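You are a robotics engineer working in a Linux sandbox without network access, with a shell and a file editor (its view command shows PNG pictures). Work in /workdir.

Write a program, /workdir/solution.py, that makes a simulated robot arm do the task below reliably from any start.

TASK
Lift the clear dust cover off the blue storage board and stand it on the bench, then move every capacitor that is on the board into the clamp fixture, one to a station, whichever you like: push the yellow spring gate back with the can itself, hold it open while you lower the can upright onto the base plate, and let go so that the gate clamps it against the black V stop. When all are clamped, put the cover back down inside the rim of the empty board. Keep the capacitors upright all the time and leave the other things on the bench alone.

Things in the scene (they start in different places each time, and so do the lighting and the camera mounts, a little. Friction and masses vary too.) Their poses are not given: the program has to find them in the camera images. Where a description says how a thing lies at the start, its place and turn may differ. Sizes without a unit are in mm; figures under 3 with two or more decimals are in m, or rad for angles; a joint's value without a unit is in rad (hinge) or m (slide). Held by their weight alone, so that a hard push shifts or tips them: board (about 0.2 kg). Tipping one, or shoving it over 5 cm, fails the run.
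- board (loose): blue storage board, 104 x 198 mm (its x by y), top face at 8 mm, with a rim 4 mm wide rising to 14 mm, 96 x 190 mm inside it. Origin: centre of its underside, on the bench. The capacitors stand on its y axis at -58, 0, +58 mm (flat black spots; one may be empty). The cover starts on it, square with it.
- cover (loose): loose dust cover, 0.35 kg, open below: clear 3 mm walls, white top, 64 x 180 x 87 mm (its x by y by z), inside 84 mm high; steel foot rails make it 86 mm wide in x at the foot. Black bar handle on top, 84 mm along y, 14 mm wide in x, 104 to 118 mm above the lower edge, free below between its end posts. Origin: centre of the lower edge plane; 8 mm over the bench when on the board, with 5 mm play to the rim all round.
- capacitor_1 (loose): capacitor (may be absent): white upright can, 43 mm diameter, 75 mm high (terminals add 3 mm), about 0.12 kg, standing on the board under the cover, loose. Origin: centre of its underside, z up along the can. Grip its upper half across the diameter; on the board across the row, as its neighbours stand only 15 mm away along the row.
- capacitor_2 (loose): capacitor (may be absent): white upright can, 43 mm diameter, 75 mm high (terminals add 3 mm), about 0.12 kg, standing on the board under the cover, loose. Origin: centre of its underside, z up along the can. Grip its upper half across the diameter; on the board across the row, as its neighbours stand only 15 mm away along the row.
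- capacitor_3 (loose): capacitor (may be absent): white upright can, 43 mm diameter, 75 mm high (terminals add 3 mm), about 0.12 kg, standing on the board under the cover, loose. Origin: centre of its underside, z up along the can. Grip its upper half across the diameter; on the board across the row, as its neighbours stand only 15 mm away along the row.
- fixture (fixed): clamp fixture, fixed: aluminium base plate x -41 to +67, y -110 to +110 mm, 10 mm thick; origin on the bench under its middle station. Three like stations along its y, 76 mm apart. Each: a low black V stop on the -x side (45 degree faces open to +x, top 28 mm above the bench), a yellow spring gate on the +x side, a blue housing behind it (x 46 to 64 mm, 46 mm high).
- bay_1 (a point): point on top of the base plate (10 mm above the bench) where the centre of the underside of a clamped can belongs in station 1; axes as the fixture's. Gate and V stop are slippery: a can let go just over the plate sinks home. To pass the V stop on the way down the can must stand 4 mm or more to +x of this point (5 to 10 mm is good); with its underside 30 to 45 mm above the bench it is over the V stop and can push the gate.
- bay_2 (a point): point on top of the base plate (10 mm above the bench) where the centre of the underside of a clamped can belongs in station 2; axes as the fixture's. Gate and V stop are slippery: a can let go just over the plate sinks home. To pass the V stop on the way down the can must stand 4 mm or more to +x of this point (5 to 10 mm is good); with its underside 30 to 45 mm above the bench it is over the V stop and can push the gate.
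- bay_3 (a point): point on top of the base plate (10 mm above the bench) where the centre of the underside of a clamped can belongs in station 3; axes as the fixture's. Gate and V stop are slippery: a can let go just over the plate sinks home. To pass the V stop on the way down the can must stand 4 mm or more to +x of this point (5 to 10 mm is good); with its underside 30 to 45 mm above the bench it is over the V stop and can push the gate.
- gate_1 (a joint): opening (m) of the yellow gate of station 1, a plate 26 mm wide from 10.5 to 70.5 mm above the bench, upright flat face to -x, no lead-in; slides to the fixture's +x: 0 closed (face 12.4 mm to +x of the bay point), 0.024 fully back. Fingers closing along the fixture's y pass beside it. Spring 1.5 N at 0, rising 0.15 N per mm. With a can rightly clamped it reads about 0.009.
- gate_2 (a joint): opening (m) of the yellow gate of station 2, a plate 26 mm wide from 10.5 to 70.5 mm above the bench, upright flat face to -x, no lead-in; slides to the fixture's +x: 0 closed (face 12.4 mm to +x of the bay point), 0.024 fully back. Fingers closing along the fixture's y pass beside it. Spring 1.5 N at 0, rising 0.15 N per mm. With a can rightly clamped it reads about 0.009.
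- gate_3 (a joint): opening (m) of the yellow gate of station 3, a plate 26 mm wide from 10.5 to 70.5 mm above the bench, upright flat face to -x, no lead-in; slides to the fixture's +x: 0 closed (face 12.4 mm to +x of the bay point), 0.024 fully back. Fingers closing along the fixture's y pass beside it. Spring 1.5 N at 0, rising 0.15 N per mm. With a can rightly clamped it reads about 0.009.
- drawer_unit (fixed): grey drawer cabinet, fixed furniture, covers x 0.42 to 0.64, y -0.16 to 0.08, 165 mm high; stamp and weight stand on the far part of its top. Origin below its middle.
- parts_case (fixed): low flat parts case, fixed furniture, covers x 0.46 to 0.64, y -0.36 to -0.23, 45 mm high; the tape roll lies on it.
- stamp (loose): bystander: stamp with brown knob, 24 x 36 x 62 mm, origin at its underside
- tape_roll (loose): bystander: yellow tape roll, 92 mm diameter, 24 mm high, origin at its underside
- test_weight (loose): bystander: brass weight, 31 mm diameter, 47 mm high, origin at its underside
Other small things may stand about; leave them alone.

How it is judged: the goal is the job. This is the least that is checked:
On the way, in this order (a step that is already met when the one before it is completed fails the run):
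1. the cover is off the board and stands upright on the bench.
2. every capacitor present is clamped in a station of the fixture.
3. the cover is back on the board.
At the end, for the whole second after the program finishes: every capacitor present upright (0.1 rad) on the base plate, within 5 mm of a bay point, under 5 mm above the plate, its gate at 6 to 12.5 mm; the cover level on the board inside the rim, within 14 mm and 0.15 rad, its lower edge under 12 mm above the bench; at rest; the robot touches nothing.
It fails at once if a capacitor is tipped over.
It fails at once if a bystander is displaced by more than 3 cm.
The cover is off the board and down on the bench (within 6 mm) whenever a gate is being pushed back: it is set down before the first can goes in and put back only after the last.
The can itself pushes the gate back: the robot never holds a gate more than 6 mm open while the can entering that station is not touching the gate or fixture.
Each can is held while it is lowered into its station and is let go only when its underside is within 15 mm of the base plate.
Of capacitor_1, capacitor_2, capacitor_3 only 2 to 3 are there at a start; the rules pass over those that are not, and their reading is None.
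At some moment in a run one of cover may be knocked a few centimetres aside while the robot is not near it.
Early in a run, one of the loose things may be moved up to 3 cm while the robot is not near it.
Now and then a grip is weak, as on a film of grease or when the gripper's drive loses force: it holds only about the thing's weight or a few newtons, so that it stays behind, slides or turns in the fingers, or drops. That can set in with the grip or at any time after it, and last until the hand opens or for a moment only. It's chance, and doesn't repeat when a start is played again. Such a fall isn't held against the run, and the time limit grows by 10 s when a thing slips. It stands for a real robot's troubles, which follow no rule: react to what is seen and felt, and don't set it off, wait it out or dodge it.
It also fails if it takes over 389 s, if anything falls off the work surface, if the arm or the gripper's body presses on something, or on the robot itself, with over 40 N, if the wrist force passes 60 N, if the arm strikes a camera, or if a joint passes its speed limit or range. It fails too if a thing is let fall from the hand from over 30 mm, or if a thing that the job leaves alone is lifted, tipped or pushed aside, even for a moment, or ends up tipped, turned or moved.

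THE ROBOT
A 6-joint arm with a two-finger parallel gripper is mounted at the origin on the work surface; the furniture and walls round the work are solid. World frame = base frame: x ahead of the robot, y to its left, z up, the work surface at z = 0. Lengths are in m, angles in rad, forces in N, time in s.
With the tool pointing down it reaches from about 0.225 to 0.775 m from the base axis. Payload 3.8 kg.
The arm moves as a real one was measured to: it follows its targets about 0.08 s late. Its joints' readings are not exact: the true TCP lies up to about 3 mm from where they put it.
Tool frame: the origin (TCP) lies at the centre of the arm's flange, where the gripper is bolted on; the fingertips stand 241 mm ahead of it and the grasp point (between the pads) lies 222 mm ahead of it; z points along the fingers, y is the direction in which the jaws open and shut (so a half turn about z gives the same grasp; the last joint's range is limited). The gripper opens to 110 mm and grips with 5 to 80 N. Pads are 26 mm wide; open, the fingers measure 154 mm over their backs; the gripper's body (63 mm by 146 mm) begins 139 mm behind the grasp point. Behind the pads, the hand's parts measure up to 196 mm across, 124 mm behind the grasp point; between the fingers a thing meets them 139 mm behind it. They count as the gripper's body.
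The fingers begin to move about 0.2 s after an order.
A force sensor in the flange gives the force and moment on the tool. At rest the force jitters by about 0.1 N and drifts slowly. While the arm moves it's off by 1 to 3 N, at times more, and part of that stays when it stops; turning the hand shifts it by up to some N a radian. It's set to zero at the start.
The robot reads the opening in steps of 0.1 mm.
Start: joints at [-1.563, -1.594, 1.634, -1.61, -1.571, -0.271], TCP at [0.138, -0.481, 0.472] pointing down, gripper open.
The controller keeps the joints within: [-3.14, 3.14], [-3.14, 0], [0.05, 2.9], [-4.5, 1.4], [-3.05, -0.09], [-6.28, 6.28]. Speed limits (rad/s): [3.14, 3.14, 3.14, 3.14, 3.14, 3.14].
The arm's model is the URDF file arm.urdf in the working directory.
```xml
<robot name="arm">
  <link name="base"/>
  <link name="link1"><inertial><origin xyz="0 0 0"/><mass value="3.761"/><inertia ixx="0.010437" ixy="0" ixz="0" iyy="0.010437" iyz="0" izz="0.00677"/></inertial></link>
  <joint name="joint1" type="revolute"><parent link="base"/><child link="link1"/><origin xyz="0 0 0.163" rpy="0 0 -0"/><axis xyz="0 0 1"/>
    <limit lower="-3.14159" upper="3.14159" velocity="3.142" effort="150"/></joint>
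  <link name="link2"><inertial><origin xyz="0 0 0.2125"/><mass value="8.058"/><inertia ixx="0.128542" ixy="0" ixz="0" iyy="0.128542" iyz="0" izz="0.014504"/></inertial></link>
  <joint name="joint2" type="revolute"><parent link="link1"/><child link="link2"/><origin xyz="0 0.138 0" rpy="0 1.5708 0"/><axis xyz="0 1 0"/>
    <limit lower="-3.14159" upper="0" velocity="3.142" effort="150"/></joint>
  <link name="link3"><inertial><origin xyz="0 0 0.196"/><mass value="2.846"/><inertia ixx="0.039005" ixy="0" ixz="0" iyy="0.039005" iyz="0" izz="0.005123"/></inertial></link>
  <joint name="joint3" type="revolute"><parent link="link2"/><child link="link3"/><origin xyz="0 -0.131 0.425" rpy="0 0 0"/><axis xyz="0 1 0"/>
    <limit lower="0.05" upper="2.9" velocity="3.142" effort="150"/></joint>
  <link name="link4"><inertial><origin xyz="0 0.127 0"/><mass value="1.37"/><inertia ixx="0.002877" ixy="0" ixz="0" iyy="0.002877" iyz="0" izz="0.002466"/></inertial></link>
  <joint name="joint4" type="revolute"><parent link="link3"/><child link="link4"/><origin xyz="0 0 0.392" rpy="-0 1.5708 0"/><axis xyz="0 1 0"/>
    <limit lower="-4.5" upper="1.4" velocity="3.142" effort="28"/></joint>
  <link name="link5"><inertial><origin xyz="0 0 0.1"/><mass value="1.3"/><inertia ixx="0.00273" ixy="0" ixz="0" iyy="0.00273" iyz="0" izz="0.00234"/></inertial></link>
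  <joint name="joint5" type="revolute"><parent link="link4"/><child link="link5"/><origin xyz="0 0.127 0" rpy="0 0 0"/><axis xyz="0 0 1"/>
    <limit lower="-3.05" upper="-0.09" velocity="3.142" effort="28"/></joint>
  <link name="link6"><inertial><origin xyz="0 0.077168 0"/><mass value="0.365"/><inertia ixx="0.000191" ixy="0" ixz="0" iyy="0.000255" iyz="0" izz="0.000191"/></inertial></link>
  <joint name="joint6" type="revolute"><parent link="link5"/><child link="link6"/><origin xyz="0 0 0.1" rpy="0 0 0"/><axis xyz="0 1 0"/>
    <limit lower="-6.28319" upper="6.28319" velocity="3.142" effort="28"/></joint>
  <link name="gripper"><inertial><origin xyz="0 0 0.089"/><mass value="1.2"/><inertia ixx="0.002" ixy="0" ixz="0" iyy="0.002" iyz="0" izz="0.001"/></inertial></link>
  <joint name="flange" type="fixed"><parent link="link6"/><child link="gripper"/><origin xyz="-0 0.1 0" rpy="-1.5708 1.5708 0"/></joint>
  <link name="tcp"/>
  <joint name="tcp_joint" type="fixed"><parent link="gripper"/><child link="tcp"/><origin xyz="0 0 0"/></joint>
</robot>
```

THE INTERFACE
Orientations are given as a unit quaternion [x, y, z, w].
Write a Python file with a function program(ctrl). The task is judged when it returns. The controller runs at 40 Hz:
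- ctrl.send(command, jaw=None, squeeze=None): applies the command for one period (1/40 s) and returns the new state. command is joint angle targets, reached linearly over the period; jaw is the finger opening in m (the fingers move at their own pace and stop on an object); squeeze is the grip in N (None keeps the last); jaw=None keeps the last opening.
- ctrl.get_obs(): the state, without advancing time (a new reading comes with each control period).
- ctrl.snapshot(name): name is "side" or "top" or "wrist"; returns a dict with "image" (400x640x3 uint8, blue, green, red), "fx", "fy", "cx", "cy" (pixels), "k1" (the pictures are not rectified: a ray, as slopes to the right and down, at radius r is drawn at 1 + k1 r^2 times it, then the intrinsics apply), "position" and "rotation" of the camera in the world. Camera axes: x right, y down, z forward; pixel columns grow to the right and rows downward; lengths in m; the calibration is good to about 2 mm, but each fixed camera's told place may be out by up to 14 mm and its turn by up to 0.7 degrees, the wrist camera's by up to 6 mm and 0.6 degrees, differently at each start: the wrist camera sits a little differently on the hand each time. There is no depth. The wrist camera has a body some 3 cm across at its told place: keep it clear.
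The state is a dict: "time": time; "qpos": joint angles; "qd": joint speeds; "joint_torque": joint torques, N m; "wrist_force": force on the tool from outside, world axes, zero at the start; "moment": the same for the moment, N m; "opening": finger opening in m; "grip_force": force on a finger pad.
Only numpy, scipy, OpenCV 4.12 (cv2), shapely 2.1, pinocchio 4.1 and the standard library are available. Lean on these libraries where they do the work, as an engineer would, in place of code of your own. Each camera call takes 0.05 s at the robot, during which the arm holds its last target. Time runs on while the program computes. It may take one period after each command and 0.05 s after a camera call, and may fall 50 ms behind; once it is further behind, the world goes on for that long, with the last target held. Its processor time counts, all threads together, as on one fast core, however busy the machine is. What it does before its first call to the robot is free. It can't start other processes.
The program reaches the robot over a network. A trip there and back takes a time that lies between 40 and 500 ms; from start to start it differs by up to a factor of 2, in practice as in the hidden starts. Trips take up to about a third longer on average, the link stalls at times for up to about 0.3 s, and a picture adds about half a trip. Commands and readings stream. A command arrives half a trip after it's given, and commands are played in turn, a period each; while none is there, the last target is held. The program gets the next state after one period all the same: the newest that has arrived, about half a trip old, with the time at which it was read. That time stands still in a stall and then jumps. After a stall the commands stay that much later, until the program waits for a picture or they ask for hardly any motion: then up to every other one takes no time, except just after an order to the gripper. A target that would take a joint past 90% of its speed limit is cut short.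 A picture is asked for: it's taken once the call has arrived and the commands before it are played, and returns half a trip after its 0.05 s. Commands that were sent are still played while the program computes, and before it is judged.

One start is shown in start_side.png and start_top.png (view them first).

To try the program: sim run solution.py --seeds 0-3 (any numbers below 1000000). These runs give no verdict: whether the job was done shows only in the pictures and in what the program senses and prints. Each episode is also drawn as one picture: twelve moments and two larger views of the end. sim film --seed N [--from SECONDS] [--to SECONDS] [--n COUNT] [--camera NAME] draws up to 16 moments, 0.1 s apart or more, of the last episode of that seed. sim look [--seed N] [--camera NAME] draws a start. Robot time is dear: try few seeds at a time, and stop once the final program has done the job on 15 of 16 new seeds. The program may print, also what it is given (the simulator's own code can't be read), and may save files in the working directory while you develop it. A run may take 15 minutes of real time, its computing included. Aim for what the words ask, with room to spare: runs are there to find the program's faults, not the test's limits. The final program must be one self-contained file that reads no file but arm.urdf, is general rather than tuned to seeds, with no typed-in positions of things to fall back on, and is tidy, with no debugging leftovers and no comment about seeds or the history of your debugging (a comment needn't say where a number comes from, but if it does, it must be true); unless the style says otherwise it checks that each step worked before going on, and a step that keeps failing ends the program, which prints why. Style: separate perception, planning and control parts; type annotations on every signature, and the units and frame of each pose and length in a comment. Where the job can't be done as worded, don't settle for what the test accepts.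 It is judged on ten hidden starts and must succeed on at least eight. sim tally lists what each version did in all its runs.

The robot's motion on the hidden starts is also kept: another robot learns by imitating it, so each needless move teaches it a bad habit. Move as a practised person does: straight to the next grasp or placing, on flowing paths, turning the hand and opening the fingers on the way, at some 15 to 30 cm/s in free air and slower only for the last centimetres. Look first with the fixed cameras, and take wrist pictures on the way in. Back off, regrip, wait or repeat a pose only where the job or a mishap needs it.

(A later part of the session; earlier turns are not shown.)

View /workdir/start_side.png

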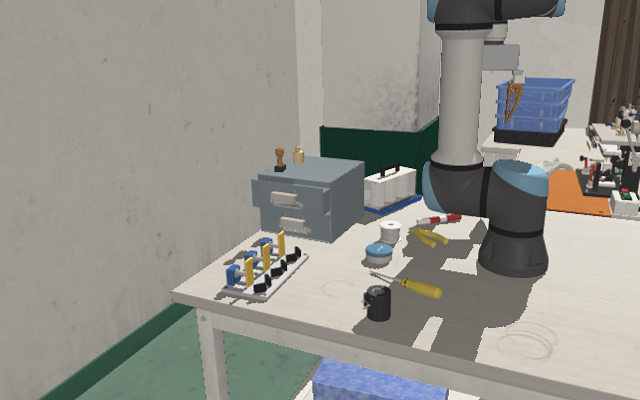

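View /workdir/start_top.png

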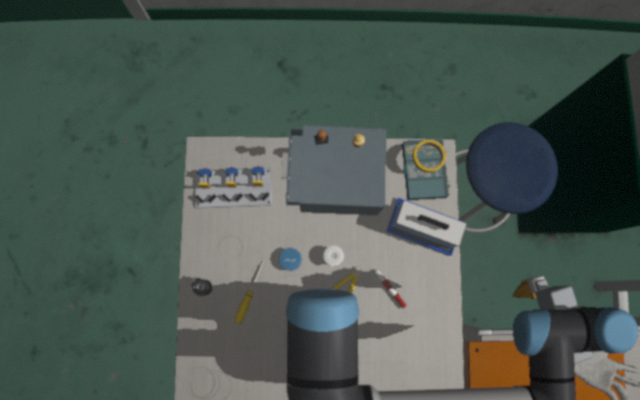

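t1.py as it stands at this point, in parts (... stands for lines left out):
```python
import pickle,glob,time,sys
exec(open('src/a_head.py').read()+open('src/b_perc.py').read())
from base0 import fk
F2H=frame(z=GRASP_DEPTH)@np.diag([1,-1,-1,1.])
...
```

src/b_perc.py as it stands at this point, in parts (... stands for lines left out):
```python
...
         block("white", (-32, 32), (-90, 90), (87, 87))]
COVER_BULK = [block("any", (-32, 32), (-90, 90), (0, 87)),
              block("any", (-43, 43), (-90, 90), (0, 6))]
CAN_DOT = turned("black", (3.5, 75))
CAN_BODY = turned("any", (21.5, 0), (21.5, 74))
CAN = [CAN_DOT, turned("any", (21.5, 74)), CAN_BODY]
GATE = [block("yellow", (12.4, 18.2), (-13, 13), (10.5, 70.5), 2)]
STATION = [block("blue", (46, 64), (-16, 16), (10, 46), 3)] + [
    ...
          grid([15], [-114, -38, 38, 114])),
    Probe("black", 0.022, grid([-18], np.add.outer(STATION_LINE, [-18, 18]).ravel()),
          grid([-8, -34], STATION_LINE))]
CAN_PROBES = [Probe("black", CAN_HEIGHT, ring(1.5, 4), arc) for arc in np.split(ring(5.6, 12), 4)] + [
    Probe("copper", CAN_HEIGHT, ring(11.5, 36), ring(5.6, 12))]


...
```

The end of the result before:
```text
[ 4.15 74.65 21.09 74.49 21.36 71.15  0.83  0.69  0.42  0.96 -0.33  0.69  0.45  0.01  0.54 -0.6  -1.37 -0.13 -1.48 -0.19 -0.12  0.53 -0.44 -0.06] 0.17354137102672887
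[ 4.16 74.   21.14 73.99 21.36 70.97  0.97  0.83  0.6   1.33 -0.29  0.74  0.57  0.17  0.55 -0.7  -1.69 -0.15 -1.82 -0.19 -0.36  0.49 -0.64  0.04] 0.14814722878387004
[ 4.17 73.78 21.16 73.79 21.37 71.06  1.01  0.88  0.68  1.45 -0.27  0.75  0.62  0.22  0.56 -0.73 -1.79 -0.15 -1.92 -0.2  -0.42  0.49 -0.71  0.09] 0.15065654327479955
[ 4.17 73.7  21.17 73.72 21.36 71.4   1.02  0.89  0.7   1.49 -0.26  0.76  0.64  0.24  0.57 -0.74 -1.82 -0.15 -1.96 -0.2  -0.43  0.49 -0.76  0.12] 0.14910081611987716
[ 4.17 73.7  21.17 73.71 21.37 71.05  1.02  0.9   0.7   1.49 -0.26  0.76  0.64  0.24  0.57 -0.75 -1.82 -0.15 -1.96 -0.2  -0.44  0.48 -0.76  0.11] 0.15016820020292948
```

```bash
cd /workdir; python3 - <<'E'
p='src/b_perc.py'; s=open(p).read()
s=s.replace('''CAN_DOT = turned("black", (3.5, 75))
CAN_BODY = turned("any", (21.5, 0), (21.5, 74))
CAN = [CAN_DOT, turned("any", (21.5, 74)), CAN_BODY]''','''CAN_BODY = turned("any", (21.4, 1), (21.4, 71), (21.2, 74))
CAN = [turned("black", (4.2, 74)), turned("any", (21.2, 74)), CAN_BODY]''')
s=s.replace("Probe(\"black\", CAN_HEIGHT, ring(1.5, 4), arc) for arc in np.split(ring(5.6, 12), 4)] + [\n    Probe(\"copper\", CAN_HEIGHT, ring(11.5, 36), ring(5.6, 12))]","Probe(\"black\", CAN_HEIGHT, ring(2, 4), arc) for arc in np.split(ring(6, 12), 4)] + [\n    Probe(\"copper\", CAN_HEIGHT, arc, ring(6, 12)) for arc in np.split(ring(11.5, 36), 2)]")
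open(p,'w').write(s)
E
cat > src/c_things.py <<'E'
# ======================================================================================
# Perception: the things of the job
# ======================================================================================

MATCH = 0.55   # share of an outline that must lie on edges for a thing to count as seen


class WristCamera:
    """Makes views of wrist pictures, correcting the camera's told place by the fingers it sees."""

    BODY_ROW = 372   # px, from here down the picture shows the gripper's body

    def __init__(self) -> None:
        self.told_mount: Optional[Pose] = None   # camera in the hand frame, as told
        self.true_mount: Optional[Pose] = None   # camera in the hand frame, as measured

    def view(self, shot: dict[str, Any], hand: Pose, opening: float) -> View:
        """View of a picture taken at rest, with the hand's pose and opening (m) as read."""
        view = View(shot)
        view.blocked[self.BODY_ROW:] = 1
        if self.true_mount is None:
            self._calibrate(view, hand, opening)
        view.hand = view.camera @ np.linalg.inv(self.told_mount)
        view.camera = view.hand @ self.true_mount
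        view.blocked |= view.covered_by(placed(view.hand, fingers(opening, FINGER_AND_HOLDER)))
        return view

    def _calibrate(self, view: View, hand: Pose, opening: float) -> None:
        self.told_mount = relative(hand, view.camera)
        shape = placed(np.linalg.inv(self.told_mount), fingers(opening, FINGER_PROFILE))
        roots = placed(hand, fingers(opening, ((0, 93), (40, 60), (40, 100), (3, 100))))
        seen, support = fit(view, shape, view.camera, [0.004] * 3 + [0.007] * 3,
                            (22, 12, 6, 3, 2), roots)
        if support < MATCH:
            raise JobFailed("the wrist camera does not see the fingers where they should be")
        self.true_mount = self.told_mount @ relative(seen, view.camera)


def survey(top: View) -> tuple[Pose, Pose]:
    """Rough poses of the covered board and the fixture, from the top camera."""
    centre, reach = np.array([0.3, 0.0, 0.0]), 0.45   # m, world: the bench before the robot
    lid = [Probe(p.colour, p.z + BOARD_TOP, p.inside, p.outside) for p in COVER_PROBES]
    yaws = np.arange(-np.pi / 2, np.pi / 2, 0.09)
    (board, board_score), = search(top, lid + BOARD_PROBES, centre, reach, 0.004, yaws)
    (fixture, fixture_score), = search(top, FIXTURE_PROBES, centre, reach, 0.004,
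                                       np.r_[yaws, yaws + np.pi])
    if min(board_score, fixture_score) < 0.3:
        raise JobFailed("the top camera does not show both the covered board and the fixture")
    return board, fixture


def find_board(view: View, guess: Pose, behind: Sequence[Solid] = ()) -> Optional[Pose]:
    """The board, within a few centimetres of a guess."""
    yaws = yaw_of(guess) + np.linspace(-0.3, 0.3, 13)
    (rough, _), = search(view, BOARD_PROBES, guess[:3, 3], 0.05, 0.002, yaws)
    fits = [fit(view, BOARD, start, (0.005, 0.005, 0.001, 0, 0, 0.04), behind=behind)
            for start in (guess, rough)]
    pose, support = max(fits, key=lambda result: result[1])
    return pose if support > MATCH else None


def find_cover(view: View, guess: Pose, reach: float) -> Optional[Pose]:
    """The cover, within `reach` (m) of a guess; of its two like headings, the nearer to the guess."""
    yaws = yaw_of(guess) + np.arange(-np.pi / 2, np.pi / 2, 0.07)
    (rough, _), = search(view, COVER_PROBES, guess[:3, 3], reach, 0.002, yaws)
    pose, _ = fit(view, COVER[:1], rough, (0.005, 0.005, 0, 0, 0, 0.05), (5, 3))
    pose, support = fit(view, COVER, pose, (0.003, 0.003, 0.005, 0.02, 0.02, 0.02), (5, 3, 2))
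    return pose if support > MATCH else None


def cover_in_hand(view: View, gripped: Pose) -> Optional[Pose]:
    """The cover in the hand frame, given its pose there when it was gripped."""
    spread = (0.001, 0.004, 0.004, 0.05, 0.01, 0.01)
    pose, support = fit(view, COVER, view.hand @ gripped, spread)
    if support < 0.7:
        for drop, pitch in itertools.product((0, 0.01, 0.02), (0, -0.12, 0.12, -0.25, 0.25)):
            start = view.hand @ frame(z=-drop, pitch=pitch) @ gripped
            pose, support = max((pose, support), fit(view, COVER, start, spread, (8, 4, 2)),
                                key=lambda result: result[1])
    return relative(view.hand, pose) if support > MATCH else None


def find_fixture(view: View, guess: Pose, filled: Sequence[float],
                 behind: Sequence[Solid]) -> Optional[Pose]:
    """The fixture, near a guess; `filled` are the stations (y, m) that already hold a can."""
    shape = [solid for y in STATIONS
             for solid in placed(frame(y=y), STATION if y in filled else STATION + GATE)]
    if not filled:
        yaws = yaw_of(guess) + np.linspace(-0.16, 0.16, 9)
        (guess, _), = search(view, FIXTURE_PROBES, guess[:3, 3], 0.04, 0.002, yaws)
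    cans = [solid for y in filled for solid in placed(guess @ frame(y=y, z=PLATE_TOP), [CAN_BODY])]
    pose, support = fit(view, shape, guess, (0.004, 0.004, 0.002, 0, 0, 0.03),
                        behind=[*behind, *cans])
    return pose if support > MATCH else None


def gate_opening(view: View, station: Pose) -> float:
    """How far (m) the gate is pushed back at a station (the fixture's frame, moved to it)."""
    fits = [fit(view, GATE, station @ frame(x=x), (0.01, 0, 0, 0, 0, 0), (4, 2))
            for x in (0.002, 0.009, 0.016)]
    return float(relative(station, max(fits, key=lambda result: result[1])[0])[0, 3])


def standing_cans(view: View, floor: Array, reach: float) -> list[Pose]:
    """Cans that stand within `reach` (m) of a point (world, m), on a surface at its height."""
    cans = []
    for rough, score in search(view, CAN_PROBES, floor, reach, 0.001, [0.0], count=5):
        if score > 0.5:
            pose, support = fit(view, CAN, rough, (0.003, 0.003, 0, 0, 0, 0), (3, 2))
            if support > MATCH:
                cans.append(pose)
    return cans


def leaning_can(view: View, expected: Pose, reach: float,
                behind: Sequence[Solid] = ()) -> Optional[Pose]:
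    """A can near an expected pose that may have slid along, or turned in, that pose's x-z plane."""
    (rough, score), = search(view, CAN_PROBES, expected[:3, 3], reach, 0.001, [0.0])
    if score < 0.3:
        return None
    eye = relative(expected, view.camera)[:3, 3]
    top = relative(expected, rough @ frame(z=CAN_HEIGHT))[:3, 3]
    in_plane = eye + (top - eye) * np.clip(eye[1] / (eye[1] - top[1]), 0.85, 1.25)

    def trial(centre: Array, pitch: float) -> tuple[Pose, float]:
        start = expected @ frame(*centre, pitch=pitch) @ frame(z=-CAN_HEIGHT)
        pose, support = fit(view, CAN, start, (0.005, 0.002, 0.005, 0, 0.07, 0), (3, 2), behind)
        return pose, support - 0.1 * abs(pitch)

    pose, support = trial(top, 0.0)
    if support < 0.75:
        for centre, pitch in itertools.product((top, in_plane), (0, -0.15, 0.15, -0.3, 0.3, -0.5, 0.5)):
            pose, support = max((pose, support), trial(centre, pitch), key=lambda result: result[1])
    return pose if support > 0.45 else None


class BenchMap:
    """Which cells of the bench are bare, judged by their colour."""

    CELL = 0.004   # m

    def __init__(self, top: View, wrist: View) -> None:
        self.xs = np.arange(-0.3, 0.8, self.CELL)   # m, world
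        self.ys = np.arange(-0.6, 0.6, self.CELL)
        self.points = plane(self.xs, self.ys, 0.0)
        near, near_seen = self._bare(wrist)
        far, far_seen = self._bare(top)
        far = cv2.erode((far & far_seen).astype(np.uint8), np.ones((5, 5), np.uint8)) > 0
        self.bare = np.where(near_seen, near, far)

    def _bare(self, view: View) -> tuple[Array, Array]:
        """Masks of the cells that look like bench, lit or in shadow, and of those in the picture."""
        pixels = view.project(self.points)
        seen = view.shows(pixels, view.blocked)
        colours = np.log(sample(cv2.blur(view.image, (2, 2)), pixels) + 8)
        level = colours.mean(axis=2)
        tint = colours - level[..., None]
        radius = np.linalg.norm(self.points, axis=2)
        typical = seen & (radius > 0.2) & (radius < 0.42) & (np.abs(tint).max(axis=2) < 0.12)
        lit = np.percentile(level[typical], 75)
        tinted = np.linalg.norm(tint - np.median(tint[typical], axis=0), axis=2) > 0.1
        bare = ~tinted & (level < lit + 0.17) & (level > lit - 1.0)
        return cv2.medianBlur(bare.astype(np.uint8), 3) > 0, seen

    def clearance(self, keep_out: shapely.Geometry) -> Array:
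        """Per cell, the distance (m) to the nearest cell that is not bare or is kept out."""
        free = self.bare & ~shapely.contains_xy(keep_out, self.points[..., 0], self.points[..., 1])
        return self.CELL * cv2.distanceTransform(np.pad(free, 1).astype(np.uint8),
                                                 cv2.DIST_L2, 5)[1:-1, 1:-1]


E
cat > src/d_plan.py <<'E'
# ======================================================================================
# Planning
# ======================================================================================

TRAVEL, APPROACH, FINE, PUSH = 0.27, 0.15, 0.05, 0.028   # m/s
ACCELERATION = 0.7                                       # m/s^2
TURN_LENGTH = 0.17                                       # m of travel that one rad counts as
NEAREST_REACH, FARTHEST_REACH = 0.26, 0.72               # m from the base axis, with a margin


@dataclass(frozen=True)
class Waypoint:
    """A corner of the hand's path."""
    pose: HandPose
    speed: float = TRAVEL    # m/s, on the leg that leads here
    rounding: float = 0.06   # m, how far before and after it the path may curve


def hand_pose(hand: Pose, near_yaw: float) -> HandPose:
    """The HandPose for a pose of the hand, with its yaw within half a turn of `near_yaw` (rad)."""
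    _, pitch, yaw = pin.rpy.matrixToRpy(hand[:3, :3])
    return np.r_[hand[:3, 3], near_yaw + wrap(yaw - near_yaw), pitch]


def raised(pose: HandPose, height: float) -> HandPose:
    """The same hand pose, `height` (m) further up."""
    return pose + [0, 0, height, 0, 0]


def at_height(pose: HandPose, z: float) -> HandPose:
    """The same hand pose with its grasp point at world height z (m)."""
    return raised(pose, z - pose[2])


def settle_onto(goal: HandPose, aligned_above: float) -> list[Waypoint]:
    """Line up `aligned_above` (m) over a goal, then come straight down, slowly at the end."""
    return [Waypoint(raised(goal, aligned_above), TRAVEL, 0.015),
            Waypoint(raised(goal, 0.008), APPROACH, 0.0), Waypoint(goal, FINE)]


def route(start: HandPose, goal: HandPose, half_width: float) -> list[Waypoint]:
    """Waypoints after `start` up to `goal` that keep a load (`half_width`, m) clear of the cabinet."""
    front, right, _, left = CABINET.bounds
    lane = front - half_width - 0.03
    corners = [np.array([lane, y]) for y in (right - 0.01, left + 0.01)]
    if goal[1] < start[1]:
        corners.reverse()
    stops = [start[:2]]
    for corner in corners:
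        before, after = corner[1] - stops[-1][1], goal[1] - corner[1]
        if before * after > 0 and (stops[-1][0] * after + goal[0] * before) / (before + after) > lane:
            stops.append(corner)
    stops.append(goal[:2])
    travelled = np.cumsum(np.linalg.norm(np.diff(stops, axis=0), axis=1) + 1e-9)
    return [Waypoint(np.r_[stop, (start + (goal - start) * done / travelled[-1])[2:]], TRAVEL, 0.08)
            for stop, done in zip(stops[1:], travelled)]


def trajectory(start: HandPose, waypoints: Sequence[Waypoint]) -> Array:
    """Hand poses (n, 5), one per period, from rest to rest along a path with rounded corners."""
    metric = np.array([1, 1, 1, TURN_LENGTH, TURN_LENGTH])
    corners, kept = [start * metric], []
    for waypoint in waypoints:
        if np.linalg.norm(waypoint.pose * metric - corners[-1]) > 0.5 * MM:
            corners.append(waypoint.pose * metric)
            kept.append(waypoint)
    if not kept:
        return waypoints[-1].pose[None]
    path, limits = [corners[0][None]], [np.zeros(1)]

    def extend(middle: Array, end: Array, speeds: tuple[float, float]) -> None:
        """Add the quadratic Bezier curve from the path's end, drawn towards `middle`."""
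        begin = path[-1][-1]
        count = int(np.linalg.norm(end - begin) / (0.5 * MM)) + 2
        share = np.linspace(0, 1, count + 1)[1:, None]
        path.append((1 - share) ** 2 * begin + 2 * share * (1 - share) * middle + share ** 2 * end)
        limits.append(np.where(share[:, 0] < 0.5, *speeds))

    for i, waypoint in enumerate(kept, start=1):
        entry = leave = corner = corners[i]
        if i < len(kept) and waypoint.rounding > 0:
            back, ahead = corners[i - 1] - corner, corners[i + 1] - corner
            entry = corner + back * min(waypoint.rounding / np.linalg.norm(back), 0.49)
            leave = corner + ahead * min(waypoint.rounding / np.linalg.norm(ahead), 0.49)
        extend((path[-1][-1] + entry) / 2, entry, (waypoint.speed, waypoint.speed))
        if leave is not corner:
            extend(corner, leave, (waypoint.speed, kept[i].speed))

    points, speed = np.vstack(path), np.concatenate(limits)
    steps = np.linalg.norm(np.diff(points, axis=0), axis=1) + 1e-9
    bend = np.linalg.norm(np.diff(np.diff(points, axis=0) / steps[:, None], axis=0), axis=1)
    speed[1:-1] = np.minimum(speed[1:-1], np.sqrt(ACCELERATION * steps[1:] / (bend + 1e-9)))
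    speed[-1] = 0.0
    gain = 2 * ACCELERATION * np.r_[0, np.cumsum(steps)]
    speeding_up = np.minimum.accumulate(speed ** 2 - gain) + gain
    slowing_down = np.minimum.accumulate((speed ** 2 + gain)[::-1])[::-1] - gain
    speed = np.sqrt(np.clip(np.minimum(speeding_up, slowing_down), 0, None))
    times = np.r_[0, np.cumsum(2 * steps / (speed[1:] + speed[:-1] + 1e-9))]
    ticks = np.arange(-1, times[-1] / PERIOD + 3) * PERIOD
    poses = np.column_stack([np.interp(ticks, times, column) for column in points.T])
    return uniform_filter1d(poses, 5, axis=0, mode="nearest") / metric


def footprint(pose: Pose, x: tuple[float, float], y: tuple[float, float]) -> shapely.Polygon:
    """World x-y outline of a rectangle with the given bounds (m) in a thing's frame."""
    return shapely.MultiPoint(apply(pose, grid(x, y, [0]) / MM)[:, :2]).convex_hull


def board_area(board: Pose) -> shapely.Polygon:
    """World x-y outline of the board."""
    return footprint(board, (-0.052, 0.052), (-0.099, 0.099))


def fixture_area(fixture: Pose) -> shapely.Polygon:
    """World x-y outline of the fixture's base plate."""
    return footprint(fixture, (-0.041, 0.067), (-0.11, 0.11))


def reachable(points: Array) -> Array:
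    """Which world points (..., 3; m) the hand reaches pointing down, in front of the base."""
    radius = np.linalg.norm(points[..., :2], axis=-1)
    return (radius > NEAREST_REACH) & (radius < FARTHEST_REACH) & (points[..., 0] > -0.1 * radius)


def parking_place(bench: BenchMap, board: Pose, fixture: Pose) -> Pose:
    """Where to stand the cover: on bare bench near the board, out of the cans' way."""
    front = fixture @ frame(x=-0.08)
    ends = [hand_pose(pose, 0.0) for pose in (board, front)]
    lane = shapely.LineString([ends[0][:2]] + [w.pose[:2] for w in route(*ends, 0.06)])
    room = bench.clearance(shapely.union_all([
        CABINET, PARTS_CASE, board_area(board).buffer(0.02), lane.buffer(0.05),
        footprint(fixture, (-0.13, 0.067), (-0.13, 0.13))]))
    cells = np.argwhere((room > 0.05) & reachable(bench.points))
    spots = bench.points[cells[:, 0], cells[:, 1]]
    sole = grid(np.linspace(-43, 43, 7), np.linspace(-90, 90, 13))
    best_cost, best = np.inf, None
    for turn in np.arange(-np.pi / 2, np.pi / 2, np.pi / 18) if len(cells) else ():
        yaw = yaw_of(board) + turn
        under = cells[:, None] + np.rint(sole @ frame(yaw=yaw)[:2, :2].T / bench.CELL).astype(int)
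        under = np.clip(under, 0, np.array(room.shape) - 1)
        margin = room[under[..., 0], under[..., 1]].min(axis=1)
        cost = (np.linalg.norm(spots - board[:3, 3], axis=1) + 0.03 * abs(turn)
                - 8 * np.minimum(margin, 0.035) + np.where(margin < 0.01, np.inf, 0))
        if cost.min() < best_cost:
            best_cost, best = cost.min(), frame(*spots[cost.argmin(), :2], board[2, 3], yaw)
    if best is None:
        raise JobFailed("there is no bare patch of bench large enough for the cover")
    return best


def resting_place(bench: BenchMap, keep_out: shapely.Geometry, near: Array) -> Array:
    """The bare spot (world x-y, m) closest to `near` where a can may be stood and gripped anew."""
    room = bench.clearance(shapely.union_all([CABINET.buffer(0.02), PARTS_CASE, keep_out]))
    spots = bench.points[(room > 0.04) & reachable(bench.points)][:, :2]
    if not len(spots):
        raise JobFailed("there is no bare spot on the bench to stand a slipping can on")
    return spots[np.linalg.norm(spots - near[:2], axis=1).argmin()]


E
cat > src/e_ctrl.py <<'E'
# ======================================================================================
# Control
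# ======================================================================================

Watch = Callable[[State], None]   # sees every new state and raises Mishap to stop the motion


class Kinematics:
    """Joint angles to hand poses and back."""

    HAND = frame(z=GRASP_DEPTH) @ np.diag([1.0, -1.0, -1.0, 1.0])   # hand in the flange frame

    def __init__(self) -> None:
        self.model = pin.buildModelFromUrdf("arm.urdf")
        self.data = self.model.createData()
        self.tcp = self.model.getFrameId("tcp")

    def hand(self, joints: Array) -> Pose:
        """Pose of the hand for joint angles (rad)."""
        pin.framesForwardKinematics(self.model, self.data, np.asarray(joints, float))
        return self.data.oMf[self.tcp].homogeneous @ self.HAND

    def joints(self, pose: HandPose, nearby: Array) -> Array:
        """Joint angles (rad) for a hand pose, on the branch of `nearby`."""
        goal = pin.SE3(frame(*pose) @ np.linalg.inv(self.HAND))
        joints = nearby.copy()
        for _ in range(20):
            pin.framesForwardKinematics(self.model, self.data, joints)
            error = pin.log6(self.data.oMf[self.tcp].actInv(goal)).vector
            if np.abs(error).max() < 1e-6:
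                return joints
            jacobian = pin.computeFrameJacobian(self.model, self.data, joints, self.tcp)
            joints += np.linalg.solve(jacobian, error)
        raise JobFailed(f"the hand cannot reach {np.round(pose, 3)}")


class Arm:
    """Streams hand motions and gripper orders, and takes pictures."""

    FORCE_LIMIT = 20.0   # N, more than the job ever needs, sensor error included

    def __init__(self, ctrl: Any) -> None:
        self.kinematics = Kinematics()
        self.wrist_camera = WristCamera()
        self.ctrl = ctrl
        self.state: State = ctrl.get_obs()
        self.joints = np.array(self.state["qpos"])                         # rad, last sent
        self.pose = hand_pose(self.kinematics.hand(self.joints), np.pi / 2)   # last sent
        self.squeeze = 0.0                                                 # N, last ordered

    def hand(self) -> Pose:
        """Pose of the hand by the newest reading."""
        return self.kinematics.hand(self.state["qpos"])

    def _send(self, pose: HandPose, jaw: Optional[float] = None,
              squeeze: Optional[float] = None) -> None:
        self.pose, self.joints = pose, self.kinematics.joints(pose, self.joints)
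        self.state = self.ctrl.send(self.joints, jaw, squeeze)

    def move(self, waypoints: Sequence[Waypoint], watches: Sequence[Watch] = (),
             jaw: Optional[float] = None, jaw_above: float = -np.inf) -> None:
        """Run along the waypoints, or brake on the path at a mishap and pass it on.

        The fingers go to `jaw` (m) once the grasp point is over world height `jaw_above` (m).
        """
        poses = trajectory(self.pose, waypoints)
        resting = np.linalg.norm(self.state["wrist_force"])
        for tick, pose in enumerate(poses):
            if jaw is not None and pose[2] > jaw_above:
                self._send(pose, jaw)
                jaw = None
            else:
                self._send(pose)
            try:
                if np.linalg.norm(self.state["wrist_force"]) > max(self.FORCE_LIMIT, resting + 10):
                    raise Mishap("the hand met something hard")
                for watch in watches:
                    watch(self.state)
            except Mishap:
                for later in tick + np.cumsum(np.linspace(1, 0, 8)[1:]):
                    self._send(np.array([np.interp(later, np.arange(len(poses)), c) for c in poses.T]))
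                raise

    def hold(self, duration: float) -> None:
        """Stay at the last target for a time (s)."""
        for _ in range(round(duration / PERIOD)):
            self._send(self.pose)

    def grip(self, width: float, squeeze: float) -> None:
        """Close with a force (N) on a thing of the given width (m), and check that it is held."""
        self.squeeze = squeeze
        self._send(self.pose, 0.0, squeeze)
        for _ in range(round(1.8 / PERIOD)):
            self._send(self.pose)
            if self.holds(width) and self.state["grip_force"] > 0.8 * squeeze:
                return
        raise Mishap(f"the fingers closed to {self.state['opening'] / MM:.0f} mm "
                     f"with {self.state['grip_force']:.0f} N")

    def holds(self, width: float) -> bool:
        """Whether the fingers stand on a thing of the given width (m); the pads give a little."""
        return -0.007 < self.state["opening"] - width < 0.003

    def release(self, jaw: float) -> None:
        """Open the fingers to `jaw` (m), giving them the time they need."""
        self._send(self.pose, jaw)
        self.hold(0.35)

    def wrist_view(self) -> View:
        """A picture from the wrist once the arm has caught up with its targets."""
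        self.hold(0.25 if self.wrist_camera.true_mount is None else 0.05)
        shot = self.ctrl.snapshot("wrist")
        self.state = self.ctrl.get_obs()
        return self.wrist_camera.view(shot, self.hand(), self.state["opening"])

    def top_view(self) -> View:
        """A picture from the camera over the bench."""
        return View(self.ctrl.snapshot("top"))


def persistent(fault: Callable[[State], bool], message: str, readings: int = 3) -> Watch:
    """A watch that objects once a fault shows in several fresh readings in a row."""
    times: set[float] = set()

    def watch(state: State) -> None:
        if not fault(state):
            times.clear()
            return
        times.add(state["time"])
        if len(times) >= readings:
            raise Mishap(message)

    return watch


E
cat > src/f_job.py <<'E'
# ======================================================================================
# The job
# ======================================================================================

TRIES = 5
HANDLE_WIDTH, HANDLE_TOP = 0.014, 0.118   # m
COVER_SQUEEZE, CAN_SQUEEZE = 40.0, 28.0   # N
JAW_LOOK, JAW_HANDLE, JAW_CAN, JAW_STATION = 0.095, 0.05, 0.064, 0.054   # m
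COVER_GRIP = frame(z=0.110, yaw=np.pi / 2)   # hand in the cover frame
CAN_GRIP = frame(z=0.057)                    # hand in the can frame
LOOK_COVER, LOOK_BOARD = 0.21, 0.16          # m, world height of the grasp point for pictures
CARRY_CAN = 0.165                            # m, world height of the grasp point
SET_DOWN_GAP = 0.0012                        # m, left under a thing when the fingers open


@dataclass
class Job:
    """The steps of the job, and what is known of the scene (all poses in the world frame)."""
    arm: Arm
    board: Pose
    fixture: Pose
    cover: Pose = field(init=False)
    bench: BenchMap = field(init=False)
    waiting: list[Pose] = field(default_factory=list)   # cans still on the board
    filled: list[float] = field(default_factory=list)   # m, fixture y of the stations with a can
    way_out: list[Waypoint] = field(default_factory=list)   # takes the open hand clear again

    def run(self, top: View) -> None:
        """Do the whole job, given the top camera's picture of the start."""
        self.cover = self.board @ frame(z=BOARD_TOP)
        view = self.look_at_cover(reach=0.06, jaw=None)
        self.board = levelled(self.cover) @ frame(z=-BOARD_TOP)
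        self.bench = BenchMap(top, view)
        parking = parking_place(self.bench, self.board, self.fixture)
        self.retry("taking the cover off", lambda: self.uncover(parking), self.recover_cover)
        self.look_at_board()
        if len(self.waiting) < 2:
            raise JobFailed(f"{len(self.waiting)} cans were seen on the board, not two or three")
        while self.waiting:
            self.transfer_can()
            if self.waiting:
                self.look_at_board()
        self.look_at_cover(reach=0.09)
        self.retry("putting the cover back", self.replace_cover, self.recover_cover)
        print(f"Done: {len(self.filled)} capacitors are clamped and the cover is back.")

    @staticmethod
    def retry(name: str, step: Callable[[], None], recover: Callable[[], None]) -> None:
        """Run a step until it works, recovering after each mishap."""
        for attempt in range(TRIES):
            try:
                if attempt:
                    recover()
                step()
                return
            except Mishap as mishap:
                print(f"{name}: {mishap}")
        raise JobFailed(f"{name} failed {TRIES} times")

    # ---- moves shared by the steps ----

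    def hand_at(self, hand: Pose) -> HandPose:
        """A pose of the hand as a target, turned the short way round."""
        return hand_pose(hand, self.arm.pose[3])

    def travel(self, goal: HandPose, jaw: Optional[float]) -> None:
        """Take the empty hand to a goal, setting the fingers (m) once it is clear of its last place."""
        start = self.way_out[-1].pose if self.way_out else self.arm.pose
        clear = self.way_out[0].pose[2] - 0.015 if self.way_out else -np.inf
        path, self.way_out = self.way_out + route(start, goal, 0.06), []
        self.arm.move(path, jaw=jaw, jaw_above=min(clear, goal[2] - MM))

    def still_held(self, width: float) -> Watch:
        """A watch for the loss of a thing of the given width (m)."""
        return persistent(lambda _: not self.arm.holds(width), "it slipped out of the fingers", 2)

    def grip_is_weak(self, state: State) -> bool:
        """Whether the fingers press much less than ordered."""
        return state["grip_force"] < 0.4 * self.arm.squeeze

    # ---- the cover ----

    def look_at_cover(self, reach: float, jaw: Optional[float] = JAW_LOOK) -> View:
        """Go over the cover and measure it; it may lie up to `reach` (m) from where it was."""
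        guess = levelled(self.cover)
        for _ in range(3):
            self.travel(at_height(self.hand_at(guess @ COVER_GRIP), LOOK_COVER), jaw)
            view = self.arm.wrist_view()
            cover = find_cover(view, guess, reach)
            if cover is not None:
                self.cover = cover
                return view
            yaws = yaw_of(guess) + np.arange(-np.pi / 2, np.pi / 2, 0.09)
            (guess, _), = search(view, COVER_PROBES, guess[:3, 3], 0.2, 0.003, yaws)
        raise JobFailed("the cover is not to be found standing near where it was")

    def carry_cover(self, place: Callable[[], Pose], lift: float) -> None:
        """Take the cover up to world height `lift` (m, its lower edge), stand it at a place, let go."""
        grasp = self.hand_at(self.cover @ COVER_GRIP)
        self.arm.move(settle_onto(grasp, 0.04), jaw=JAW_HANDLE)
        self.arm.grip(HANDLE_WIDTH, COVER_SQUEEZE)
        gripped = np.linalg.inv(COVER_GRIP)
        top = at_height(grasp, lift + COVER_GRIP[2, 3])
        hover = raised(self.hand_at(place() @ COVER_GRIP), 0.045)
        weak_at_lift = persistent(lambda state: self.grip_is_weak(state)
                                  and np.allclose(self.arm.pose[:2], grasp[:2], atol=MM),
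                                  "the grip lost its force")
        self.arm.move([Waypoint(top, TRAVEL, 0.03), *route(top, at_height(hover, top[2]), 0.1),
                       Waypoint(hover)], [self.still_held(HANDLE_WIDTH), weak_at_lift])
        held = cover_in_hand(self.arm.wrist_view(), gripped)
        if held is None or not self.arm.holds(HANDLE_WIDTH):
            raise Mishap("the cover is not seen in the hand")
        goal = self.hand_at(place() @ frame(z=SET_DOWN_GAP) @ np.linalg.inv(held))
        self.arm.move(settle_onto(goal, 0.025))
        self.arm.release(JAW_HANDLE)
        self.cover = place()

    def uncover(self, parking: Pose) -> None:
        """Lift the cover over the cans and stand it on the bench."""
        self.carry_cover(lambda: parking, lift=BOARD_TOP + CAN_HEIGHT + 0.055)
        cover = find_cover(self.arm.wrist_view(), parking, 0.03)
        if cover is None or tilt_of(cover) > 0.05 or abs(cover[2, 3] - parking[2, 3]) > 0.005:
            raise Mishap("the cover does not stand flat on the bench")
        self.cover = cover
        self.way_out = [Waypoint(at_height(self.arm.pose, 0.19), TRAVEL, 0.035)]

    def replace_cover(self) -> None:
        """Stand the cover inside the board's rim, back off and check it from above."""
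        self.carry_cover(self.seat, lift=0.09)
        view = self.look_at_cover(reach=0.03, jaw=None)
        self.measure_board_under_cover(view)
        offset = relative(self.seat(), self.cover)
        if np.abs(offset[:2, 3]).max() > 0.008 or offset[2, 3] > 0.0025 or tilt_of(offset) > 0.025:
            raise Mishap("the cover is not seated inside the rim")

    def seat(self) -> Pose:
        """The cover's place on the board, turned the way nearer to how it stands now."""
        turn = yaw_of(relative(self.board, self.cover))
        return self.board @ frame(z=BOARD_TOP, yaw=turn - wrap(turn, np.pi))

    def measure_board_under_cover(self, view: View) -> None:
        """Update the board's pose, if enough of it shows beside the cover."""
        board = find_board(view, self.board, placed(self.cover, COVER_BULK))
        if board is not None:
            self.board = board

    def recover_cover(self) -> None:
        """Put the cover down if it is still held, open the hand and find the cover again."""
        if self.arm.holds(HANDLE_WIDTH):
            held = cover_in_hand(self.arm.wrist_view(), np.linalg.inv(COVER_GRIP))
            if held is not None:
                hanging = (frame(*self.arm.pose) @ held)[:3, 3]
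                on_board = board_area(self.board).contains(shapely.Point(hanging[:2]))
                floor = self.board[2, 3] + BOARD_TOP * on_board + SET_DOWN_GAP
                self.arm.move([Waypoint(raised(self.arm.pose, floor - hanging[2]), 2 * FINE)])
        self.arm.release(JAW_HANDLE)
        self.cover = frame(*self.arm.pose[:2], self.board[2, 3], self.arm.pose[3] - np.pi / 2)
        view = self.look_at_cover(reach=0.15)
        if np.linalg.norm(self.cover[:2, 3] - self.board[:2, 3]) < 0.15:
            self.measure_board_under_cover(view)

    # ---- the cans ----

    def across_row(self, can: Pose) -> Pose:
        """A can on the board, turned so that its grip closes across the row."""
        return frame(*can[:3, 3], yaw_of(self.board) + np.pi / 2)

    def look_at_board(self) -> None:
        """Go over the next can, or the board's middle at first, and measure the board and its cans."""
        expected = len(self.waiting)
        over = self.waiting[0] if expected else self.board
        goal = at_height(self.hand_at(self.across_row(over)), LOOK_BOARD)
        for _ in range(3):
            self.travel(goal, JAW_CAN)
            view = self.arm.wrist_view()
            tops = [solid for y in (-0.058, 0.0, 0.058)
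                    for solid in placed(self.board @ frame(y=y, z=BOARD_TOP), [CAN_BODY])]
            board = find_board(view, self.board, tops)
            if board is not None:
                self.board = board
                cans = [can for can in standing_cans(view, apply(board, np.array([0, 0, BOARD_TOP])), 0.1)
                        if board_area(board).contains(shapely.Point(can[:2, 3]))]
                if len(cans) >= max(expected, 2 - len(self.filled)):
                    self.waiting = sorted(cans, key=lambda can: np.linalg.norm(can[:2, 3] - over[:2, 3]))
                    return
            goal = at_height(self.hand_at(self.across_row(self.board @ frame(y=0.02))), goal[2] + 0.03)
        raise JobFailed("the board and the cans that should stand on it are not to be seen")

    def station(self, y: float) -> Pose:
        """The fixture's frame, moved along its y (m) to a station."""
        return self.fixture @ frame(y=y)

    def can_at(self, y: float, x: float, z: float) -> Pose:
        """An upright can at x, y, z (m) in the fixture frame, turned to put the camera over the gate."""
        return self.fixture @ frame(x, y, z, np.pi)

    def transfer_can(self) -> None:
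        """Move the nearest waiting can to the free station that is farthest from the board."""
        free = [y for y in STATIONS if y not in self.filled]
        if not free:
            raise JobFailed("there are more cans than stations")
        y = max(free, key=lambda y: np.linalg.norm(self.station(y)[:2, 3] - self.board[:2, 3]))
        can: Optional[Pose] = self.across_row(self.waiting.pop(0))

        def step() -> None:
            if can is not None:
                self.insert(y, self.fetch(can, y))

        def recover() -> None:
            nonlocal can
            can = self.recover_can(can, y)

        self.retry("clamping a can", step, recover)
        self.filled.append(y)
        front = self.hand_at(self.can_at(y, -0.09, 0.0))
        self.way_out = [Waypoint(at_height(self.arm.pose, 0.15), TRAVEL, 0.03),
                        Waypoint(at_height(front, LOOK_BOARD))]

    def fetch(self, can: Pose, y: float) -> Pose:
        """Bring a can before the station at fixture y (m); returns its pose in the hand frame."""
        grasp = self.hand_at(can @ CAN_GRIP)
        self.arm.move(settle_onto(grasp, 0.055))
        self.arm.grip(2 * CAN_RADIUS, CAN_SQUEEZE)
        top = at_height(grasp, CARRY_CAN)
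        hover = self.hand_at(self.can_at(y, -0.045, 0.085) @ CAN_GRIP)
        path = [Waypoint(top, TRAVEL, 0.025)]
        if np.linalg.norm(hover[:2] - top[:2]) > 0.15:
            path += route(top, self.hand_at(self.can_at(y, -0.09, 0.1) @ CAN_GRIP), 0.04)
        self.arm.move(path + [Waypoint(hover)], [
            self.still_held(2 * CAN_RADIUS), persistent(self.grip_is_weak, "the grip lost its force")])
        view = self.arm.wrist_view()
        held = self.can_in_hand(view)
        behind = placed(view.hand @ held, [CAN_BODY])
        fixture = find_fixture(view, self.fixture, self.filled, behind)
        if fixture is None:
            raise JobFailed("the fixture is not to be seen where the top camera showed it")
        self.fixture = fixture
        if abs((held @ CAN_GRIP)[2, 3]) > 0.006 or tilt_of(held) > 0.08:
            raise Mishap("the can has slid or turned in the fingers")
        return frame(*held[:3, 3])

    def can_in_hand(self, view: View, behind: Sequence[Solid] = ()) -> Pose:
        """The held can's pose in the hand frame."""
        can = leaning_can(view, view.hand @ np.linalg.inv(CAN_GRIP), 0.03, behind)
        if can is None or not self.arm.holds(2 * CAN_RADIUS):
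            raise Mishap("the can is not seen in the hand")
        return relative(view.hand, can)

    def insert(self, y: float, held: Pose) -> None:
        """Push the gate back with the can (`held`: in the hand frame), lower it and let go."""
        station = self.station(y)
        resting = np.array(self.arm.state["moment"])

        def gate_missed(state: State) -> bool:
            """Whether the gate's spring is felt far less than the hand's travel calls for."""
            opening = relative(station, self.arm.hand() @ held)[0, 3] + CAN_RADIUS - GATE_FACE
            felt = (state["moment"] - resting) @ station[:3, 1] / (GRASP_DEPTH - held[2, 3])
            return opening > 0.004 and felt < 0.55 * (GATE_PRELOAD + GATE_RATE * opening)

        def leg(x: float, z: float, speed: float, rounding: float) -> Waypoint:
            return Waypoint(self.hand_at(self.can_at(y, x, z) @ np.linalg.inv(held)), speed, rounding)

        self.arm.move([leg(-0.017, 0.037, APPROACH, 0.008), leg(0.0075, 0.037, PUSH, 0.004),
                       leg(0.0075, 0.021, FINE, 0.003), leg(0.003, PLATE_TOP + 0.002, FINE, 0.0)],
                      [self.still_held(2 * CAN_RADIUS),
                       persistent(self.grip_is_weak, "the grip lost its force"),
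                       persistent(gate_missed, "the can gives way instead of the gate")])
        view = self.arm.wrist_view()
        gate = placed(station @ frame(x=gate_opening(view, station)), GATE)
        lowered = relative(station, view.hand @ self.can_in_hand(view, gate))
        if lowered[2, 3] > PLATE_TOP + 0.009 or tilt_of(lowered) > 0.15:
            raise Mishap("the can has not gone down into its station")
        self.arm.release(JAW_STATION)
        if not self.is_clamped(self.arm.wrist_view(), y):
            raise Mishap("the can is not clamped")

    def is_clamped(self, view: View, y: float) -> bool:
        """Whether a can stands at the bay point at fixture y (m), with the gate against it."""
        bay = self.can_at(y, 0.0, PLATE_TOP)[:3, 3]
        at_bay = any(np.linalg.norm(can[:3, 3] - bay) < 0.003 for can in standing_cans(view, bay, 0.01))
        return at_bay and 0.0065 < gate_opening(view, self.station(y)) < 0.012

    def recover_can(self, origin: Pose, y: float) -> Optional[Pose]:
        """Get the hand free and over the can that came from `origin` and was meant for station y (m).

        Returns the can's pose, turned for the next grip, or None if it has ended up clamped.
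        """
        if self.arm.holds(2 * CAN_RADIUS):
            self.stand_can_down(origin, y)
        self.arm.release(JAW_STATION)
        here = shapely.Point(self.arm.pose[:2])
        self.travel(np.r_[self.arm.pose[:2], LOOK_BOARD, self.arm.pose[3], 0.0], None)
        view = self.arm.wrist_view()
        if fixture_area(self.fixture).distance(here) < 0.05 and self.is_clamped(view, y):
            return None
        others = self.waiting + [self.can_at(filled, 0.0, 0.0) for filled in self.filled]
        floor = self.board[2, 3]
        for area, height, yaw in ((board_area(self.board), floor + BOARD_TOP, yaw_of(self.board) + np.pi / 2),
                                  (fixture_area(self.fixture), self.fixture[2, 3] + PLATE_TOP, yaw_of(self.fixture) + np.pi),
                                  (here.buffer(0.3), floor, self.arm.pose[3])):
            for can in standing_cans(view, np.r_[self.arm.pose[:2], height], 0.2):
                if area.contains(shapely.Point(can[:2, 3])) and all(
                        np.linalg.norm(can[:2, 3] - other[:2, 3]) > 0.02 for other in others):
                    return frame(*can[:3, 3], yaw)
        raise JobFailed("the can that slipped is not to be found standing")

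    def stand_can_down(self, origin: Pose, y: float) -> None:
        """Lower the held can upright onto where it came from, if it is still over that, or the bench."""
        place = levelled(origin)
        if np.linalg.norm(self.arm.pose[:2] - origin[:2, 3]) > 0.015:
            if fixture_area(self.fixture).contains(shapely.Point(self.arm.pose[:2])):
                clear = max(self.arm.pose[2], 0.1)
                front = at_height(self.hand_at(self.can_at(y, -0.05, 0.0)), clear + 0.02)
                self.arm.move([Waypoint(at_height(self.arm.pose, clear), FINE, 0.004), Waypoint(front, 2 * FINE)])
            keep_out = shapely.union_all([board_area(self.board), board_area(self.cover),
                                          fixture_area(self.fixture)])
            spot = resting_place(self.bench, keep_out, self.arm.pose)
            place = frame(*spot, self.board[2, 3], self.arm.pose[3])
            over = at_height(self.hand_at(place), self.arm.pose[2])
            self.arm.move(route(self.arm.pose, over, 0.04), [self.still_held(2 * CAN_RADIUS)])
        held = self.can_in_hand(self.arm.wrist_view())
        goal = self.hand_at(place @ frame(z=SET_DOWN_GAP) @ np.linalg.inv(held))
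        self.arm.move(settle_onto(goal, float(np.clip(self.arm.pose[2] - goal[2], 0.008, 0.025))))


def program(ctrl: Any) -> None:
    """Entry point: do the job, or stop and say why it cannot be done."""
    arm = Arm(ctrl)
    try:
        top = arm.top_view()
        Job(arm, *survey(top)).run(top)
    except (JobFailed, Mishap) as reason:
        print(f"Stopped: {reason}.")
E
cat > src/z_dev.py <<'E'


# ---- dev wrapper ----
import pickle as _pk, time as _t, traceback as _tb, builtins as _b, os as _os
np.set_printoptions(suppress=True,linewidth=200)
_real=program
def _show(T): return None if T is None else np.r_[T[:3,3]*1e3,np.degrees(pin.rpy.matrixToRpy(T[:3,:3]))].round(1).tolist()
class _P:
    def __init__(s,c): s.c=c; s.S=[]; s.L=[]; s.t=0
    def get_obs(s): return s.c.get_obs()
    def send(s,q,jaw=None,sq=None):
        o=s.c.send(q,jaw,sq); s.t=o['time']; s.L.append((q,jaw,o)); return o
    def snapshot(s,n):
        x=s.c.snapshot(n); x=dict(x); x['obs']=s.c.get_obs(); x['cam']=n; s.t=x['obs']['time']; s.S.append(x); return x
def program(ctrl):
    p=_P(ctrl); G=globals(); out=[]; last=[0]
    def note(*a): out.append(f'{p.t:6.1f} #{len(p.S)-1} '+' '.join(map(str,a)))
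    def pr(*a): note('>>>',*a); _b.print(f'{p.t:.1f}',*a)
    G['print']=pr
    f0=G['fit']; sups=[]
    def fit(*a,**k):
        r=f0(*a,**k); sups.append(round(r[1],2)); return r
    G['fit']=fit
    def wrapf(n,fmt):
        f=G[n]
        def g(*a,**k):
            sups.clear(); t=_t.process_time(); r=f(*a,**k); note(n,fmt(r,a),sups[:6],f'{_t.process_time()-t:.2f}s'); return r
        G[n]=g
    for n in ('find_board','find_cover','cover_in_hand','find_fixture','parking_place'): wrapf(n,lambda r,a:_show(r))
    wrapf('leaning_can',lambda r,a:None if r is None else _show(relative(a[0].hand,r)))
    wrapf('standing_cans',lambda r,a:[((c[:3,3]-a[1])*1e3).round(1).tolist()[:2] for c in r])
    wrapf('gate_opening',lambda r,a:round(r*1e3,1)); wrapf('survey',lambda r,a:[_show(x) for x in r])
    try: _real(p)
    except Exception: pr(_tb.format_exc())
    k=int(p.S[0]['position'][0]*1e6); _b.print('id',k)
    open(f'd/r_{k}.txt','w').write('\n'.join(out)+'\n'); _pk.dump((p.S,p.L),open(f'd/r_{k}.pkl','wb'))
E
cat > mk.sh <<'E'
cat src/[a-f]_*.py > solution.py; cat solution.py src/z_dev.py > dev.py
E
sh mk.sh; cat > t4.py <<'E'
from solution import *
import pickle,glob
K=Kinematics(); I=[]
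for f in sorted(glob.glob('d/c1_*')):
    S,_=pickle.load(open(f,'rb')); top=View(S[0]); b,fx=survey(top); W=WristCamera(); s=S[3]; v=W.view(s,K.hand(s['obs']['qpos']),s['obs']['opening'])
    c=find_cover(v,b@frame(z=.008),.06); b=levelled(c)@frame(z=-.008); B=BenchMap(top,v); P=parking_place(B,b,fx); print(P[:3,3],yaw_of(P),c[:3,3])
    im=sample(top.image,top.project(B.points)).astype(np.uint8); im[~B.bare]//=3; im[~B.bare,2]+=80
    im2=sample(v.image,v.project(B.points)).astype(np.uint8)
    pts=np.array(footprint(P,(-.043,.043),(-.09,.09)).exterior.coords); cv2.polylines(im,[((pts-[-.3,-.6])/.004)[:,::-1].round().astype(np.int32)],True,(0,255,0))
    I.append(np.vstack([im[::-1,::-1],im2[::-1,::-1]]))
cv2.imwrite('m.png',cv2.resize(np.hstack(I),None,fx=2,fy=2))
E
python3 t4.py
```

View /workdir/m.png

```text
[ 0.156      -0.312      -0.00126437] -1.6469781852405643 [ 0.38784677 -0.27458113  0.00673563]
[ 0.104      -0.296      -0.00124257] -1.8560372237642517 [ 0.34957071 -0.27352813  0.00675743]
[ 1.64000000e-01 -3.12000000e-01  1.18698365e-04] -1.544190604245518 [ 0.39016586 -0.25864908  0.0081187 ]
```

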